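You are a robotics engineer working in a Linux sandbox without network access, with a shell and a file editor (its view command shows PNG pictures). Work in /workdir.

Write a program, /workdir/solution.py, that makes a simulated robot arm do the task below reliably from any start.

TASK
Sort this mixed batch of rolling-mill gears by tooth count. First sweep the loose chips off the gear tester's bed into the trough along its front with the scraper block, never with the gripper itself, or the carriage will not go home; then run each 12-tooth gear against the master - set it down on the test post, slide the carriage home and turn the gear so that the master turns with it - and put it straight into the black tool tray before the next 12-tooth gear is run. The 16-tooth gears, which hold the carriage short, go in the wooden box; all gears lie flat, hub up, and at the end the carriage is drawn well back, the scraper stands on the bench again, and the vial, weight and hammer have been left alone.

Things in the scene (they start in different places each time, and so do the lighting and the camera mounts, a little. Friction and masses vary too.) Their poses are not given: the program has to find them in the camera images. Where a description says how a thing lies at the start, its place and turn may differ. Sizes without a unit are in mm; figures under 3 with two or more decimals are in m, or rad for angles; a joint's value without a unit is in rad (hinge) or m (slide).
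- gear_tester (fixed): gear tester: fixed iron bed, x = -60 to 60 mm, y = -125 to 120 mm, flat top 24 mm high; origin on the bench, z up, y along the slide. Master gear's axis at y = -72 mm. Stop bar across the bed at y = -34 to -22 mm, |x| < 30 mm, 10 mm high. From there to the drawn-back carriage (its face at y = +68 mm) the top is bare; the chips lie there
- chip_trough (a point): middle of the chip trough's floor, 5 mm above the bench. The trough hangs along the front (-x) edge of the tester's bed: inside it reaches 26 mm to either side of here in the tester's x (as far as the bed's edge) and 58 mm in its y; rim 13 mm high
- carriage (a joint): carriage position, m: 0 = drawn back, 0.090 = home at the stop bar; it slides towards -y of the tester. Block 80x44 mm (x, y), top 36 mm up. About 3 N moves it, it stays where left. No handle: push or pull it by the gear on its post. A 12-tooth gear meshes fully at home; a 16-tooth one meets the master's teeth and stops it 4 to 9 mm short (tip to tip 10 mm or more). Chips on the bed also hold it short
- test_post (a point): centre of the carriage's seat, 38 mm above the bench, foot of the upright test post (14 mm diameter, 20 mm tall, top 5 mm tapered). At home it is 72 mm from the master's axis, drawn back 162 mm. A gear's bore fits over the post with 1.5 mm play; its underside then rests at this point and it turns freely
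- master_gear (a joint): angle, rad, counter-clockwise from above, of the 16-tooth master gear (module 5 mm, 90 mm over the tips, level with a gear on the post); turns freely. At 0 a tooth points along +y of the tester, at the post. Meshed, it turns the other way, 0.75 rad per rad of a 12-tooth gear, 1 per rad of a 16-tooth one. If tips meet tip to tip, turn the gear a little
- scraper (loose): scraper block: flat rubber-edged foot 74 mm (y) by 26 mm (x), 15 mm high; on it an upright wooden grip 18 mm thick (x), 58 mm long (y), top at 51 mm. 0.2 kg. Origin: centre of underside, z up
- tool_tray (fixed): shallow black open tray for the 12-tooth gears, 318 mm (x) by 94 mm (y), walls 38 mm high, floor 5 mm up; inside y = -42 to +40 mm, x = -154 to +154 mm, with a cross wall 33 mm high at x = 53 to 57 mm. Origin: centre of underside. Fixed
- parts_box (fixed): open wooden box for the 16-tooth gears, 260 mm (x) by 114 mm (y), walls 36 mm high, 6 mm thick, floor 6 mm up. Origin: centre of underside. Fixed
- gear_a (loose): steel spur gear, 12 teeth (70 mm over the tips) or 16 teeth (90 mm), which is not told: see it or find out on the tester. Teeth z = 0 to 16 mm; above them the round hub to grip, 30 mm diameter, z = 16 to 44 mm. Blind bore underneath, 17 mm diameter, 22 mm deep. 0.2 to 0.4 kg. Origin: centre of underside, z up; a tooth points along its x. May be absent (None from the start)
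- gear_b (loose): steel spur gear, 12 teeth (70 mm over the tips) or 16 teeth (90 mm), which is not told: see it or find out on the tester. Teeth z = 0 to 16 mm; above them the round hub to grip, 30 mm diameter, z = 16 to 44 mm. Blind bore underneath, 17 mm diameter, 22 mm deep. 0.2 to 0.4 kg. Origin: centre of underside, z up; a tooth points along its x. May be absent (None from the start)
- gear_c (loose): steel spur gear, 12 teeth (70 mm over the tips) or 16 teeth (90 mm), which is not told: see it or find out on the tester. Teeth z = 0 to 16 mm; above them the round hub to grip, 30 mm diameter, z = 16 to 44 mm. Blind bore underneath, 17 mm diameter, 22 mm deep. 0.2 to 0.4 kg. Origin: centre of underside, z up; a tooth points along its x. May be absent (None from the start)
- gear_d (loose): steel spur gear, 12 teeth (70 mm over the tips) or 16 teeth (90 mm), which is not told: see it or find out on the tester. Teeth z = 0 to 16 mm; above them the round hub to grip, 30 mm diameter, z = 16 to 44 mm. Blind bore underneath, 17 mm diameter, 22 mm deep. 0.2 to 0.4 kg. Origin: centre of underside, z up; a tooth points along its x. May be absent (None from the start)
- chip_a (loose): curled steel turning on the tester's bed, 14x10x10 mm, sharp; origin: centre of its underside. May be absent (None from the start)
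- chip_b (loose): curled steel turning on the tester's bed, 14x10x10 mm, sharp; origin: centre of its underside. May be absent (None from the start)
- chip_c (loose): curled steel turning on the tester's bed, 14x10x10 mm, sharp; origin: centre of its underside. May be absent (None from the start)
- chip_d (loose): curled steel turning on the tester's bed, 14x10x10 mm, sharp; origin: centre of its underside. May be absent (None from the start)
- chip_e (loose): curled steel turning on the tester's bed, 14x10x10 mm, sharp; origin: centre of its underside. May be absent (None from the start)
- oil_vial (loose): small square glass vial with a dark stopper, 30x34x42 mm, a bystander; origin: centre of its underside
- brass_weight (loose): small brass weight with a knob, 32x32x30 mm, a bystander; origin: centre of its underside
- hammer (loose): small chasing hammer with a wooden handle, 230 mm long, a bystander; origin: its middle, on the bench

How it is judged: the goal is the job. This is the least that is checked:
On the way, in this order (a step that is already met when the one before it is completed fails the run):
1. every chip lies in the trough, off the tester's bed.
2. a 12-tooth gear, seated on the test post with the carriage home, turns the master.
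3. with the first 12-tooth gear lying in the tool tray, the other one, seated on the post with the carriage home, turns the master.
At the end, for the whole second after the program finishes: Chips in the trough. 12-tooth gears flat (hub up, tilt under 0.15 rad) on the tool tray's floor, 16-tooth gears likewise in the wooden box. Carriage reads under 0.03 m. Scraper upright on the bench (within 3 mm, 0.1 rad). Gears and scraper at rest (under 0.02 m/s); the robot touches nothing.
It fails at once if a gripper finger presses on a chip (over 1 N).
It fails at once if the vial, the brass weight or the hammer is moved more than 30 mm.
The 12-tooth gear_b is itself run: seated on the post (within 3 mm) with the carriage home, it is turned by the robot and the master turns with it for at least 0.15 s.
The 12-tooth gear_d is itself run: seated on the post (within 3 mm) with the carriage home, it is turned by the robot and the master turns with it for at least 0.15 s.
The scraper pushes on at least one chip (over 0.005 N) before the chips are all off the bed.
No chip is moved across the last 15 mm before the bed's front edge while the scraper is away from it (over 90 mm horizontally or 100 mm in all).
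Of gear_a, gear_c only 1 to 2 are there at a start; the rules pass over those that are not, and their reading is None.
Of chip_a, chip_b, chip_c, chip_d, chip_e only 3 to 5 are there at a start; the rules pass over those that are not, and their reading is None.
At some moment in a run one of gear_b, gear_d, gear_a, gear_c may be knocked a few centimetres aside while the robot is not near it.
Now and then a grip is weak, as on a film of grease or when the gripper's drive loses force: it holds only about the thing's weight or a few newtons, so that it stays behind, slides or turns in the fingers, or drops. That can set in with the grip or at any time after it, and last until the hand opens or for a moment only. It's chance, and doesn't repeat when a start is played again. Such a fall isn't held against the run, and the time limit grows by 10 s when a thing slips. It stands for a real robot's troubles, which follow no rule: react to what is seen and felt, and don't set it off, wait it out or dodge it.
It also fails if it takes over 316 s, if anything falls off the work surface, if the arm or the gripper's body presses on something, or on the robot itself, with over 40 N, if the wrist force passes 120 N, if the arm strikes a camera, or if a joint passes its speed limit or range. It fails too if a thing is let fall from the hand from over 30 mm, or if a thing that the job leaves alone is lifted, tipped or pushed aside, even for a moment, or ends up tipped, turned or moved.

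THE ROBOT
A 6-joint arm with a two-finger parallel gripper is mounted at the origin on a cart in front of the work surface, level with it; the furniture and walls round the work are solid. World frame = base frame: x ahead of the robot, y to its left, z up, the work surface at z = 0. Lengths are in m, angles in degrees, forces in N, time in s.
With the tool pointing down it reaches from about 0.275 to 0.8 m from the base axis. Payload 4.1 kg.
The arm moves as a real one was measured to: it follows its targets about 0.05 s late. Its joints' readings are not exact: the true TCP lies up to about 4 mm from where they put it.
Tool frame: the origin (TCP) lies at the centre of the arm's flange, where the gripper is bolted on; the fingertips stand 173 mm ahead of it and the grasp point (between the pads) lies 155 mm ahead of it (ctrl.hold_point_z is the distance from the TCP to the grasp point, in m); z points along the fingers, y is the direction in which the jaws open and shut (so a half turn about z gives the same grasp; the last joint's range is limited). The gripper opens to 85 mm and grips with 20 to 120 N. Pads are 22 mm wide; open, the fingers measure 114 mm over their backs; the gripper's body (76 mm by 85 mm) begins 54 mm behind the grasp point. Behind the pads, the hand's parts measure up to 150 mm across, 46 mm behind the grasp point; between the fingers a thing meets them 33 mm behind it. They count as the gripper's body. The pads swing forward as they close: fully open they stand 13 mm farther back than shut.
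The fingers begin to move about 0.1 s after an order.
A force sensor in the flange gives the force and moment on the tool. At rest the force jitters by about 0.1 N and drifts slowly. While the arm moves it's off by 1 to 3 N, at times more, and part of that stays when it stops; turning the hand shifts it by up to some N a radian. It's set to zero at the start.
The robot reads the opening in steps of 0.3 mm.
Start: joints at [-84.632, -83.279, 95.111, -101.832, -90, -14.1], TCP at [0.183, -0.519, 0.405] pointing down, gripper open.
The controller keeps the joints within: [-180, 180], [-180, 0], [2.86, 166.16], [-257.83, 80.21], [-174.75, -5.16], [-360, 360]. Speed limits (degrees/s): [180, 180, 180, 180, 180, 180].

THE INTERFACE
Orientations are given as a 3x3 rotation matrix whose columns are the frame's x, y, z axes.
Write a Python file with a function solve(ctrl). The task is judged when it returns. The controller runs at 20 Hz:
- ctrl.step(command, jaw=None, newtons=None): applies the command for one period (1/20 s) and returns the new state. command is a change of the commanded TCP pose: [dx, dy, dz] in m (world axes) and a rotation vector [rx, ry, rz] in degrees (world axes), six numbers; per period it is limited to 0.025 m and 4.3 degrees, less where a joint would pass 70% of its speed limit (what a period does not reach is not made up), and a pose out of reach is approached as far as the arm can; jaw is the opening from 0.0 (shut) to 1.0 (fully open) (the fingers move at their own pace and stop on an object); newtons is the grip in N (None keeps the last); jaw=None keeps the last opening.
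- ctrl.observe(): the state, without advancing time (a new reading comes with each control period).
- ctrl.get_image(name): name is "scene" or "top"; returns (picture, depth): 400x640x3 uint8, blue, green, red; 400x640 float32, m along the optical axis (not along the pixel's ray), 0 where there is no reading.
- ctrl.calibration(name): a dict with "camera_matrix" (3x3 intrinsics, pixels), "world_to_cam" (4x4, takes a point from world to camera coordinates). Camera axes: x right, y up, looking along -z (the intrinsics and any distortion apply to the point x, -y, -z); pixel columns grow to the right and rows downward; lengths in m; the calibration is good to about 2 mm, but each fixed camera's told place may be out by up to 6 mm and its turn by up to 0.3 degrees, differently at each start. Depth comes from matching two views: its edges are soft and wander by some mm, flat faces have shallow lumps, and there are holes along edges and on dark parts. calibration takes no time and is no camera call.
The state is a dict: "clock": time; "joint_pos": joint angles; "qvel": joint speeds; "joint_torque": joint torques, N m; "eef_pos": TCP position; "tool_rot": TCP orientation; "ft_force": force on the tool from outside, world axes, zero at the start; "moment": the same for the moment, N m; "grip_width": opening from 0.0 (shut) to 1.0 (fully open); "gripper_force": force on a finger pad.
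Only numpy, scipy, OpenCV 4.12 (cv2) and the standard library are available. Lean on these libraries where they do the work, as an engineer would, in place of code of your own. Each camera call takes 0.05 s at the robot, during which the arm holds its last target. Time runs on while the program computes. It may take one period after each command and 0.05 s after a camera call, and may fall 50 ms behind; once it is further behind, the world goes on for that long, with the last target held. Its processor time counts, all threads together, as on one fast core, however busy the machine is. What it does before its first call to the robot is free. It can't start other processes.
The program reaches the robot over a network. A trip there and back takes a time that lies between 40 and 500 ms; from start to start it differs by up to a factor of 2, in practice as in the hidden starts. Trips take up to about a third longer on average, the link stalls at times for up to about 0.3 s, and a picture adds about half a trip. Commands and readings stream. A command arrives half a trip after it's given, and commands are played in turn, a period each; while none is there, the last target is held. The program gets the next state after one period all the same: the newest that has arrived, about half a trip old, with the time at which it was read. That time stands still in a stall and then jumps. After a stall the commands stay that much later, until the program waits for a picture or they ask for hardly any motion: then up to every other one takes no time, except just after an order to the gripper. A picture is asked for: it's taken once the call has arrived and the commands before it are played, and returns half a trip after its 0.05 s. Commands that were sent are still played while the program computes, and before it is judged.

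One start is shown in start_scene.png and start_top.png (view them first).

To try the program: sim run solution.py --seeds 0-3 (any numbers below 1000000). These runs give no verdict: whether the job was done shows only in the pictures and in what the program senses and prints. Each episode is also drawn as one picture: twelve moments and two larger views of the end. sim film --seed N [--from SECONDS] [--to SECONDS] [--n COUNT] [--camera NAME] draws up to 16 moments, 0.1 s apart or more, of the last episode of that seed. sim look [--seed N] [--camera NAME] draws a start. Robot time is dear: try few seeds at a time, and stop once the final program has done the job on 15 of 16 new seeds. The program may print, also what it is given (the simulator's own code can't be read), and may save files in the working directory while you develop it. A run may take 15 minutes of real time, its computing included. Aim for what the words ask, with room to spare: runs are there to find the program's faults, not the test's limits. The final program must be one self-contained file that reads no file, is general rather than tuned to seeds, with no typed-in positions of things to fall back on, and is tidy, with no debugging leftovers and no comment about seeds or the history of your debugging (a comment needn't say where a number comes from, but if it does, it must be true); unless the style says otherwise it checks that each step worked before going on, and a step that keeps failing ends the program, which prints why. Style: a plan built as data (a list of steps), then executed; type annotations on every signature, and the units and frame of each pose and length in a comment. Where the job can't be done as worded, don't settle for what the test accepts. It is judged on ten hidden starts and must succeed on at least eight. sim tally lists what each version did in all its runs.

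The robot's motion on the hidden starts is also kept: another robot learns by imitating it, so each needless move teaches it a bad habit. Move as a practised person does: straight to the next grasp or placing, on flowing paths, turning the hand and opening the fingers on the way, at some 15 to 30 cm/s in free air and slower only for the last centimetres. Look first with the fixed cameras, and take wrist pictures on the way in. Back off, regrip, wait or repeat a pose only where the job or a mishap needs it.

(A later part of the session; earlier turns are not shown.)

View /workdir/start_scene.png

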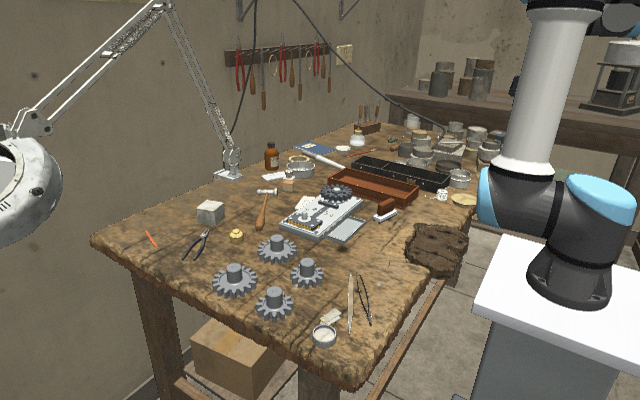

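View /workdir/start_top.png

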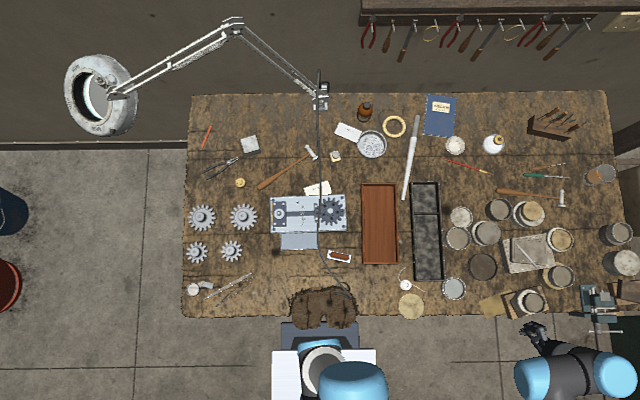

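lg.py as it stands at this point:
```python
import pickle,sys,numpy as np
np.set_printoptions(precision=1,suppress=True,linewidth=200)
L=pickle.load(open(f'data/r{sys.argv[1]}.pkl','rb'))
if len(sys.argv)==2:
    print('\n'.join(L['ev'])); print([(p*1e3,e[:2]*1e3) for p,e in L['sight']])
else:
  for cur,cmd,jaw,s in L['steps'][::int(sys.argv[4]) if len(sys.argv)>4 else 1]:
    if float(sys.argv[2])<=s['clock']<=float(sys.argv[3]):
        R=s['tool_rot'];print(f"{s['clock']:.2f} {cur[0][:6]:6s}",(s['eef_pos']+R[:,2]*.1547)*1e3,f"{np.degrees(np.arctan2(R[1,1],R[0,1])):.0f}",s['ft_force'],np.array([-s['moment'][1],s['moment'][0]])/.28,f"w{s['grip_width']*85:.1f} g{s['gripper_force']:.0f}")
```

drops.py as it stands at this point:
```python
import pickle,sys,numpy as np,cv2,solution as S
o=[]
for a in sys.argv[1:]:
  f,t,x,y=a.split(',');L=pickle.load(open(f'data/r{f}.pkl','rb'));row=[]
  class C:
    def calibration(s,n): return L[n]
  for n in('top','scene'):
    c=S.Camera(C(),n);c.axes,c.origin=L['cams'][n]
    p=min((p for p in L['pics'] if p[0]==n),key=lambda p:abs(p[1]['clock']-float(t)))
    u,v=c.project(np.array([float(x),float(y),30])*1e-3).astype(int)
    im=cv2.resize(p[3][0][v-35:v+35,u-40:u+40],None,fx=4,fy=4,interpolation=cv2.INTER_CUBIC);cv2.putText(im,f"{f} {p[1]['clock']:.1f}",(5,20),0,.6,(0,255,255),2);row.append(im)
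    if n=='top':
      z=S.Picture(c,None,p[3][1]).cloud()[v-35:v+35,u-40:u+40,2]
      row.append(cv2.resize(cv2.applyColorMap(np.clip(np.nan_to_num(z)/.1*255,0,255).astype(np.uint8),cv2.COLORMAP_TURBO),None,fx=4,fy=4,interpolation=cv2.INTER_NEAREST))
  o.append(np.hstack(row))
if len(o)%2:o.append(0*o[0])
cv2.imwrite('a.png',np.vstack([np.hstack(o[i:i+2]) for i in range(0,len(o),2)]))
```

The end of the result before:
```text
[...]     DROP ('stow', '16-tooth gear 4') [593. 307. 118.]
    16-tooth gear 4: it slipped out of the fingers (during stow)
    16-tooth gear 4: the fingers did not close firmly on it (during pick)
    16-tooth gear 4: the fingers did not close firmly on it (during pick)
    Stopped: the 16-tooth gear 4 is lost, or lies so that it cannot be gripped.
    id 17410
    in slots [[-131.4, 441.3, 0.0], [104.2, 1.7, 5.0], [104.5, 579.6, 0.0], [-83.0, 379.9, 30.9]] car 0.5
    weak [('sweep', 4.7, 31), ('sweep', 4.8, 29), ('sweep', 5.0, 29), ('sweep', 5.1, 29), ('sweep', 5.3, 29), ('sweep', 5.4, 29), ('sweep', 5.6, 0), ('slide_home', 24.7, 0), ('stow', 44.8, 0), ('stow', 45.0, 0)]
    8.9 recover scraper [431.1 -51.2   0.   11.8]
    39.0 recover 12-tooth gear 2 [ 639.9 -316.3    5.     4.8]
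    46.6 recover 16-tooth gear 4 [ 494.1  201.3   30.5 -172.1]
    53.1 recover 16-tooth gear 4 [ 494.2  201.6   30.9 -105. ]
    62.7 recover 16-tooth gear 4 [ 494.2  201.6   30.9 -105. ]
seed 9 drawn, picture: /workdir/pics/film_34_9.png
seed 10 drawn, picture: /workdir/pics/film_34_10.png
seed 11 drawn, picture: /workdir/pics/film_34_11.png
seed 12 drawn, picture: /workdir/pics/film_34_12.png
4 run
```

```bash
cd /workdir; python3 lg.py 34654 54.9 56 1; echo; python3 lg.py 34354 31.2 33.8 2; echo;  python3 lg.py 17410 4.2 7.2 2; echo; python3 lg.py 17410 48.6 51.6 3; python3 lg.py 17410 | head -24;  python3 drops.py 47403,36.3,580,-90 34354,18.1,557,-33 34354,35.2,446,-317 17410,8.9,431,-51 17410,39,640,-316 17410,46.6,494,201 17410,62.7,494,201 34654,28.9,543,74; python3 off6.py 47403,36.3,12,548,361 17410,46.6,16,586,360 34354,35.2,16,430,292 > t.txt; cat t.txt;  python3 drops.py 47403,36.3,580,-90 34354,18.1,557,-33 34354,35.2,446,-317 17410,8.9,431,-51 17410,39,640,-316 17410,46.6,494,201 17410,62.7,494,201 34654,28.9,543,74
```

View /workdir/a.png

```text
54.91 stow   [490.8 -70.  119.7] -160 [ 0.4  0.9 -3.5] [0. 0.] w28.5 g40
54.96 stow   [491.6 -84.  119.7] -160 [ 0.7  1.2 -3. ] [ 0. -0.] w28.5 g40
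55.01 stow   [492.4 -98.  119.7] -160 [ 0.7  0.3 -2.6] [0.1 0. ] w28.5 g40
55.06 stow   [ 493.3 -112.   119.3] -160 [-0.3  0.6 -2.9] [ 0.1 -0.1] w28.5 g40
55.11 stow   [ 494.1 -125.9  118.5] -160 [ 0.  -0.3 -2.2] [ 0.  -0.1] w28.5 g40
55.16 stow   [ 494.9 -139.6  117. ] -160 [-0.9 -2.3 -2.6] [ 0.1 -0.4] w28.5 g40
55.21 stow   [ 495.7 -152.5  114.7] -160 [-0.4 -1.4 -2.8] [ 0.  -0.7] w28.5 g40
55.26 stow   [ 496.3 -163.8  111.3] -160 [ 0.1 -1.7 -2.6] [ 0.1 -1.1] w28.5 g40
55.31 stow   [ 496.8 -172.7  107. ] -160 [-0.2 -1.5 -3.8] [ 0.1 -1.2] w28.5 g40
55.36 stow   [ 497.2 -179.1  101.3] -160 [ 0.2 -2.1 -2.4] [ 0.1 -1.5] w28.5 g40
55.41 stow   [ 497.4 -182.3   94. ] -161 [-0.1 -1.4  0.9] [-0.  -0.8] w33.0 g0
55.46 stow   [ 497.5 -183.    85.6] -160 [-0.1 -0.5  0.2] [-0.  -0.1] w33.8 g0
55.51 stow   [ 497.4 -182.8   76.8] -160 [-0.3 -0.6  0. ] [-0.1  0.1] w34.1 g0
55.56 stow   [ 497.4 -182.6   69. ] -160 [-11.5 -11.2  29.8] [ -9.9 -11.1] w29.4 g19

31.25 stow   [ 446.2 -243.5  119.7] -162 [-0.3  0.2 -3.4] [0.1 0. ] w28.5 g40
31.35 stow   [ 447.  -271.6  118.6] -162 [0.3 0.2 1.3] [ 0.1 -0.1] w33.8 g0
31.45 stow   [ 447.7 -298.2  114.8] -162 [-0.2 -0.1  0. ] [ 0.  -0.3] w32.7 g0
31.55 stow   [ 448.4 -318.3  107.2] -162 [ 6.8  1.9 17. ] [7.1 1.3] w18.2 g6
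31.65 stow   [ 448.7 -327.9   95. ] -162 [ 1.2 -2.6  0.7] [ 0.9 -1.4] w3.4 g0
31.75 recove [ 447.8 -320.6  101.4] -162 [-0.8  0.5  0.1] [-0.2 -0. ] w0.0 g0
31.85 recove [ 448.7 -318.4  107.7] -162 [ 0.7 -0.5  0.4] [ 0.4 -0. ] w1.4 g0
31.95 recove [ 448.5 -318.3  107.3] -162 [ 0.5 -0.5  0.1] [ 0.5 -0.1] w15.7 g0
32.05 recove [ 448.5 -318.3  107.2] -162 [ 2.6  0.4 -0.8] [2.5 0.7] w30.8 g1
32.15 recove [ 448.6 -318.2  107.2] -162 [2.3 0.4 0.7] [2.  0.9] w45.6 g1
32.25 recove [ 448.6 -318.2  107.5] -162 [ 2.2  0.1 -0.7] [2.  0.6] w50.1 g1
32.35 recove [ 447.3 -318.9  110.3] -162 [ 1.5 -0.  -1. ] [1.2 0.3] w50.1 g0
32.45 recove [ 440.7 -323.6  117.8] -162 [ 0.8  0.4 -0.6] [0.5 0.2] w50.1 g0
32.55 recove [ 426.6 -333.8  127.7] -162 [ 0.6  0.8 -1.3] [0.3 0.2] w50.1 g0
32.65 recove [ 406.9 -347.9  138.7] -162 [ 0.7 -0.2 -0.4] [ 0.1 -0. ] w50.1 g0
32.75 recove [ 385.6 -363.2  149.1] -162 [-0.2  0.6 -0.5] [-0. -0.] w50.1 g0
32.85 recove [ 364.3 -378.4  159. ] -162 [ 0.5  0.1 -0.7] [-0. -0.] w50.1 g0
32.95 recove [ 344.3 -392.7  168.2] -162 [-0.2 -0.5 -0.1] [-0.2 -0.1] w50.1 g0
33.05 recove [ 329.2 -403.5  175.2] -162 [-1.  -0.4  0.5] [-0.3 -0.2] w50.1 g0
33.15 recove [ 321.1 -409.3  179. ] -162 [-0.5 -0.1  0.4] [-0.3 -0.1] w50.1 g0

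4.25 pick   [435.4 -59.3  40. ] -171 [-0.6  0.4  0.2] [ 1.1 -0.1] w18.5 g1
4.35 sweep  [435.5 -59.3  40.1] -171 [-0.4  1.1  1.9] [0.4 0.4] w17.3 g40
4.45 sweep  [435.3 -59.2  40.5] -171 [-0.8  0.6 -2.3] [ 0.1 -0.1] w17.3 g39
4.54 sweep  [435.1 -59.1  44.6] -171 [-0.6  0.5 -3.7] [ 0.1 -0.1] w17.3 g39
4.65 sweep  [435.  -59.1  58.5] -171 [-0.8  0.6 -4. ] [ 0.1 -0.1] w17.3 g39
4.74 sweep  [435.3 -59.2  76.3] -171 [-0.7  0.4 -1.9] [ 0.1 -0.1] w17.6 g30
4.85 sweep  [437.8 -57.9  95.3] -171 [-1.7 -0.6 -1.3] [-0.6 -0.5] w17.6 g29
4.95 sweep  [448.5 -51.6 107.6] -172 [-1.9  0.8 -1.3] [-0.5 -0.5] w17.6 g29
5.05 sweep  [467.4 -40.5 115.6] -173 [-1.6  0.3 -1.1] [-0.1 -0.2] w17.6 g29
5.14 sweep  [488.6 -28.  119. ] -174 [-2.3  0.9 -1.7] [ 0.1 -0. ] w17.6 g29
5.25 sweep  [514.3 -12.7 120. ] -175 [-0.6  0.5 -1.7] [ 0.2 -0. ] w17.6 g29
5.35 sweep  [538.    1.4 119.9] -176 [-0.9  0.5 -2. ] [ 0.2 -0. ] w17.6 g29
5.44 sweep  [559.7  14.2 119.9] -178 [-1.1  0.5 -2.2] [0.1 0. ] w17.6 g29
5.54 sweep  [583.5  28.2 119.4] -179 [-1.   1.2  0.3] [ 0.1 -0. ] w20.7 g0
5.65 sweep  [609.   43.2 116.9] 180 [-0.1  1.1 -0.1] [0.4 0.2] w22.1 g0
5.75 sweep  [629.   54.6 112.2] 179 [-4.8  0.9 31.5] [-7.9 -0.6] w17.1 g50
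5.85 recove [629.4  54.5 112.5] 178 [ 4.7  0.2 16.4] [ 2.8 -1.1] w16.5 g40
5.95 recove [619.6  49.4 115. ] 178 [-1.4  1.2 -0. ] [-1.7  0.2] w16.5 g40
6.05 recove [619.5  49.4 114.7] 178 [-1.5  2.   2. ] [-2.2  0.7] w16.5 g41
6.15 recove [619.5  49.5 114.6] 178 [-1.4  1.7  2.3] [-2.3  0.7] w16.5 g41
6.25 recove [619.2  49.4 115. ] 178 [-0.5  2.2 -0.5] [-0.9  0.8] w16.5 g40
6.34 recove [616.   47.4 116.3] 178 [ 1.4  1.8 -2.3] [0.7 0.1] w16.5 g38
6.45 recove [604.2  40.4 118. ] 179 [ 1.7  1.6 -2.7] [0.8 0.3] w16.5 g38
6.55 recove [586.9  30.  120.6] -180 [ 7.8 14.1 25.2] [ 9.5 11.8] w16.2 g38
6.65 recove [564.   16.4 122. ] -178 [ 2.3  8.3 19.5] [2.9 9.2] w15.9 g46
6.75 recove [539.6   2.3 121.3] -177 [ 1.7  8.3 10.2] [2.4 7.9] w15.9 g48
6.85 recove [515.6 -12.1 120.8] -176 [-1.1  0.8 -0.9] [-0.3 -1.2] w15.9 g46
6.95 recove [491.3 -26.3 119.2] -174 [ 0.8  2.2 -1.8] [-0.  -0.2] w15.9 g46
7.05 recove [468.4 -39.9 115.7] -173 [ 0.4  0.9 -2.2] [-0.3 -0.4] w15.9 g46
7.15 recove [449.7 -50.9 108.6] -172 [-2.1 -0.3 -1.1] [-0.5 -0.5] w15.9 g46

48.71 pick   [438.8 182.2  94.5] -156 [ 0.5  0.3 -0.2] [-4.  -1.2] w50.1 g0
48.86 pick   [445.6 184.3  87.3] -156 [ 0.1 -0.1  0.2] [-3.8 -1.2] w50.1 g0
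49.01 pick   [459.2 188.5  71.6] -156 [ 0.6  0.6 -1. ] [-3.9 -1.2] w50.1 g0
49.15 pick   [467.4 191.   62.1] -156 [ 0.9  0.6 -1.6] [-3.9 -1.2] w50.1 g0
49.31 pick   [469.6 191.7  59.7] -156 [ 0.6  0.4 -0.6] [-3.9 -1.2] w50.1 g0
49.45 pick   [469.7 191.7  59.7] -156 [ 0.6  0.5 -0.5] [-3.9 -1.2] w46.4 g0
49.61 pick   [469.7 191.7  59.8] -156 [ 0.6  0.6 -0.6] [-3.9 -1.2] w23.2 g0
49.76 pick   [469.7 191.7  59.8] -156 [ 0.4  0.5 -0.6] [-3.9 -1.2] w1.1 g0
49.91 pick   [469.7 191.7  59.8] -156 [ 0.5  0.6 -0.7] [-3.9 -1.3] w0.0 g0
50.06 pick   [469.7 191.7  59.8] -156 [ 0.4  0.5 -0.5] [-3.9 -1.3] w0.0 g0
50.21 pick   [469.7 191.7  59.8] -156 [ 0.4  0.5 -0.6] [-3.9 -1.2] w0.0 g0
50.36 pick   [469.7 191.7  59.8] -156 [ 0.4  0.6 -0.6] [-3.9 -1.3] w0.0 g0
50.51 pick   [469.7 191.7  59.8] -156 [ 0.5  0.6 -0.5] [-3.9 -1.3] w0.0 g0
50.66 pick   [469.7 191.7  59.8] -156 [ 0.4  0.6 -0.5] [-3.9 -1.2] w0.0 g0
50.81 recove [469.7 191.7  59.8] -156 [ 0.6  0.6 -0.7] [-3.8 -1.2] w0.0 g0
50.96 recove [469.7 191.7  59.8] -156 [ 0.6  0.6 -0.6] [-3.9 -1.2] w4.8 g0
51.11 recove [469.7 191.7  59.8] -156 [ 0.3  0.5 -0.6] [-3.9 -1.2] w26.8 g0
51.26 recove [469.6 191.7  59.7] -156 [ 0.1  0.4 -0.7] [-3.9 -1.2] w48.9 g0
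51.41 recove [469.4 191.6  60.1] -156 [-0.1  0.6 -1.2] [-4.1 -1.3] w50.1 g0
51.56 recove [469.5 191.6  63.5] -157 [-0.4  0.3 -0.7] [-3.4 -1. ] w50.1 g0
4.3 pick scraper [432.8 -58.    0.    9.2]
5.8 sweep scraper [432.8 -58.    0.    9.2]
8.9 recover scraper [431.1 -51.2   0.   11.8]
11.9 pick scraper [431.1 -51.2   0.   11.8]
17.6 sweep scraper [431.1 -51.2   0.   11.8]
17.9 put_away scraper [431.1 -51.2   0.   11.8]
21.9 pick 12-tooth gear 2 [462.8 402.    0.   11.6]
24.6 seat 12-tooth gear 2 [462.8 402.    0.   11.6] trav 1.5 F [-1.   0.4]
26.5 slide_home 12-tooth gear 2 [462.8 402.    0.   11.6] trav 93.4 F [ 5.3 13.4]
27.8 turn 12-tooth gear 2 [462.8 402.    0.   11.6] trav 93.0 F [-0.1  0.3]
28.8 draw_back 12-tooth gear 2 [569.7 134.7  38.  -46.9] trav 0.9 F [-8.6 -3.8]
31.9 stow 12-tooth gear 2 [ 641.3 -319.     5.   -24.5]
35.4 pick 16-tooth gear 4 [585.9 360.6   0.   -3.9]
39.0 recover 12-tooth gear 2 [ 639.9 -316.3    5.     4.8]
43.8 pick 16-tooth gear 4 [585.9 360.6   0.   -3.9]
45.0 stow 16-tooth gear 4 [585.9 360.6   0.   -3.9]
46.6 recover 16-tooth gear 4 [ 494.1  201.3   30.5 -172.1]
50.8 pick 16-tooth gear 4 [ 494.1  201.3   30.5 -172.1]
53.1 recover 16-tooth gear 4 [ 494.2  201.6   30.9 -105. ]
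57.2 pick 16-tooth gear 4 [ 494.2  201.6   30.9 -105. ]
62.7 recover 16-tooth gear 4 [ 494.2  201.6   30.9 -105. ]
[(array([432.8, -58. ]), array([-2.6,  1.2])), (array([ 383.3, -209.5]), array([-2.9,  0. ])), (array([433.7, -52.3]), array([-2.7,  1.4])), (array([433.7, -52.5]), array([-3. ,  1.4])), (array([465.6, 400.9]), array([-0.7,  3.1])), (array([ 644., -320.]), array([-1.2, -1.8])), (array([587.3, 358.2]), array([0.1, 2.6])), (array([ 402.7, -329. ]), array([-3. , -1.6])), (array([586., 358.]), array([0.1, 2.6])), (array([519.7,  16. ]), array([-2.3,  0.4]))]
    fit 456 [578.5 -99.5  14.5] 19.0 0.55
47403,36.3,12,548,361 False [548.9 361.1   0.    3.7] [0. 0.] 0.18
    fit 1164 [493.1 202.5  30.5] 43.0 0.81
17410,46.6,16,586,360 True [ 494.1  201.3   30.5 -172.1] [ 12.6 -41. ] 0.3
    fit 879 [ 474.3 -361.6   33.4] 8.0 0.72
34354,35.2,16,430,292 False [429.6 292.5   0.   -4. ] [0. 0.] 0.28
```

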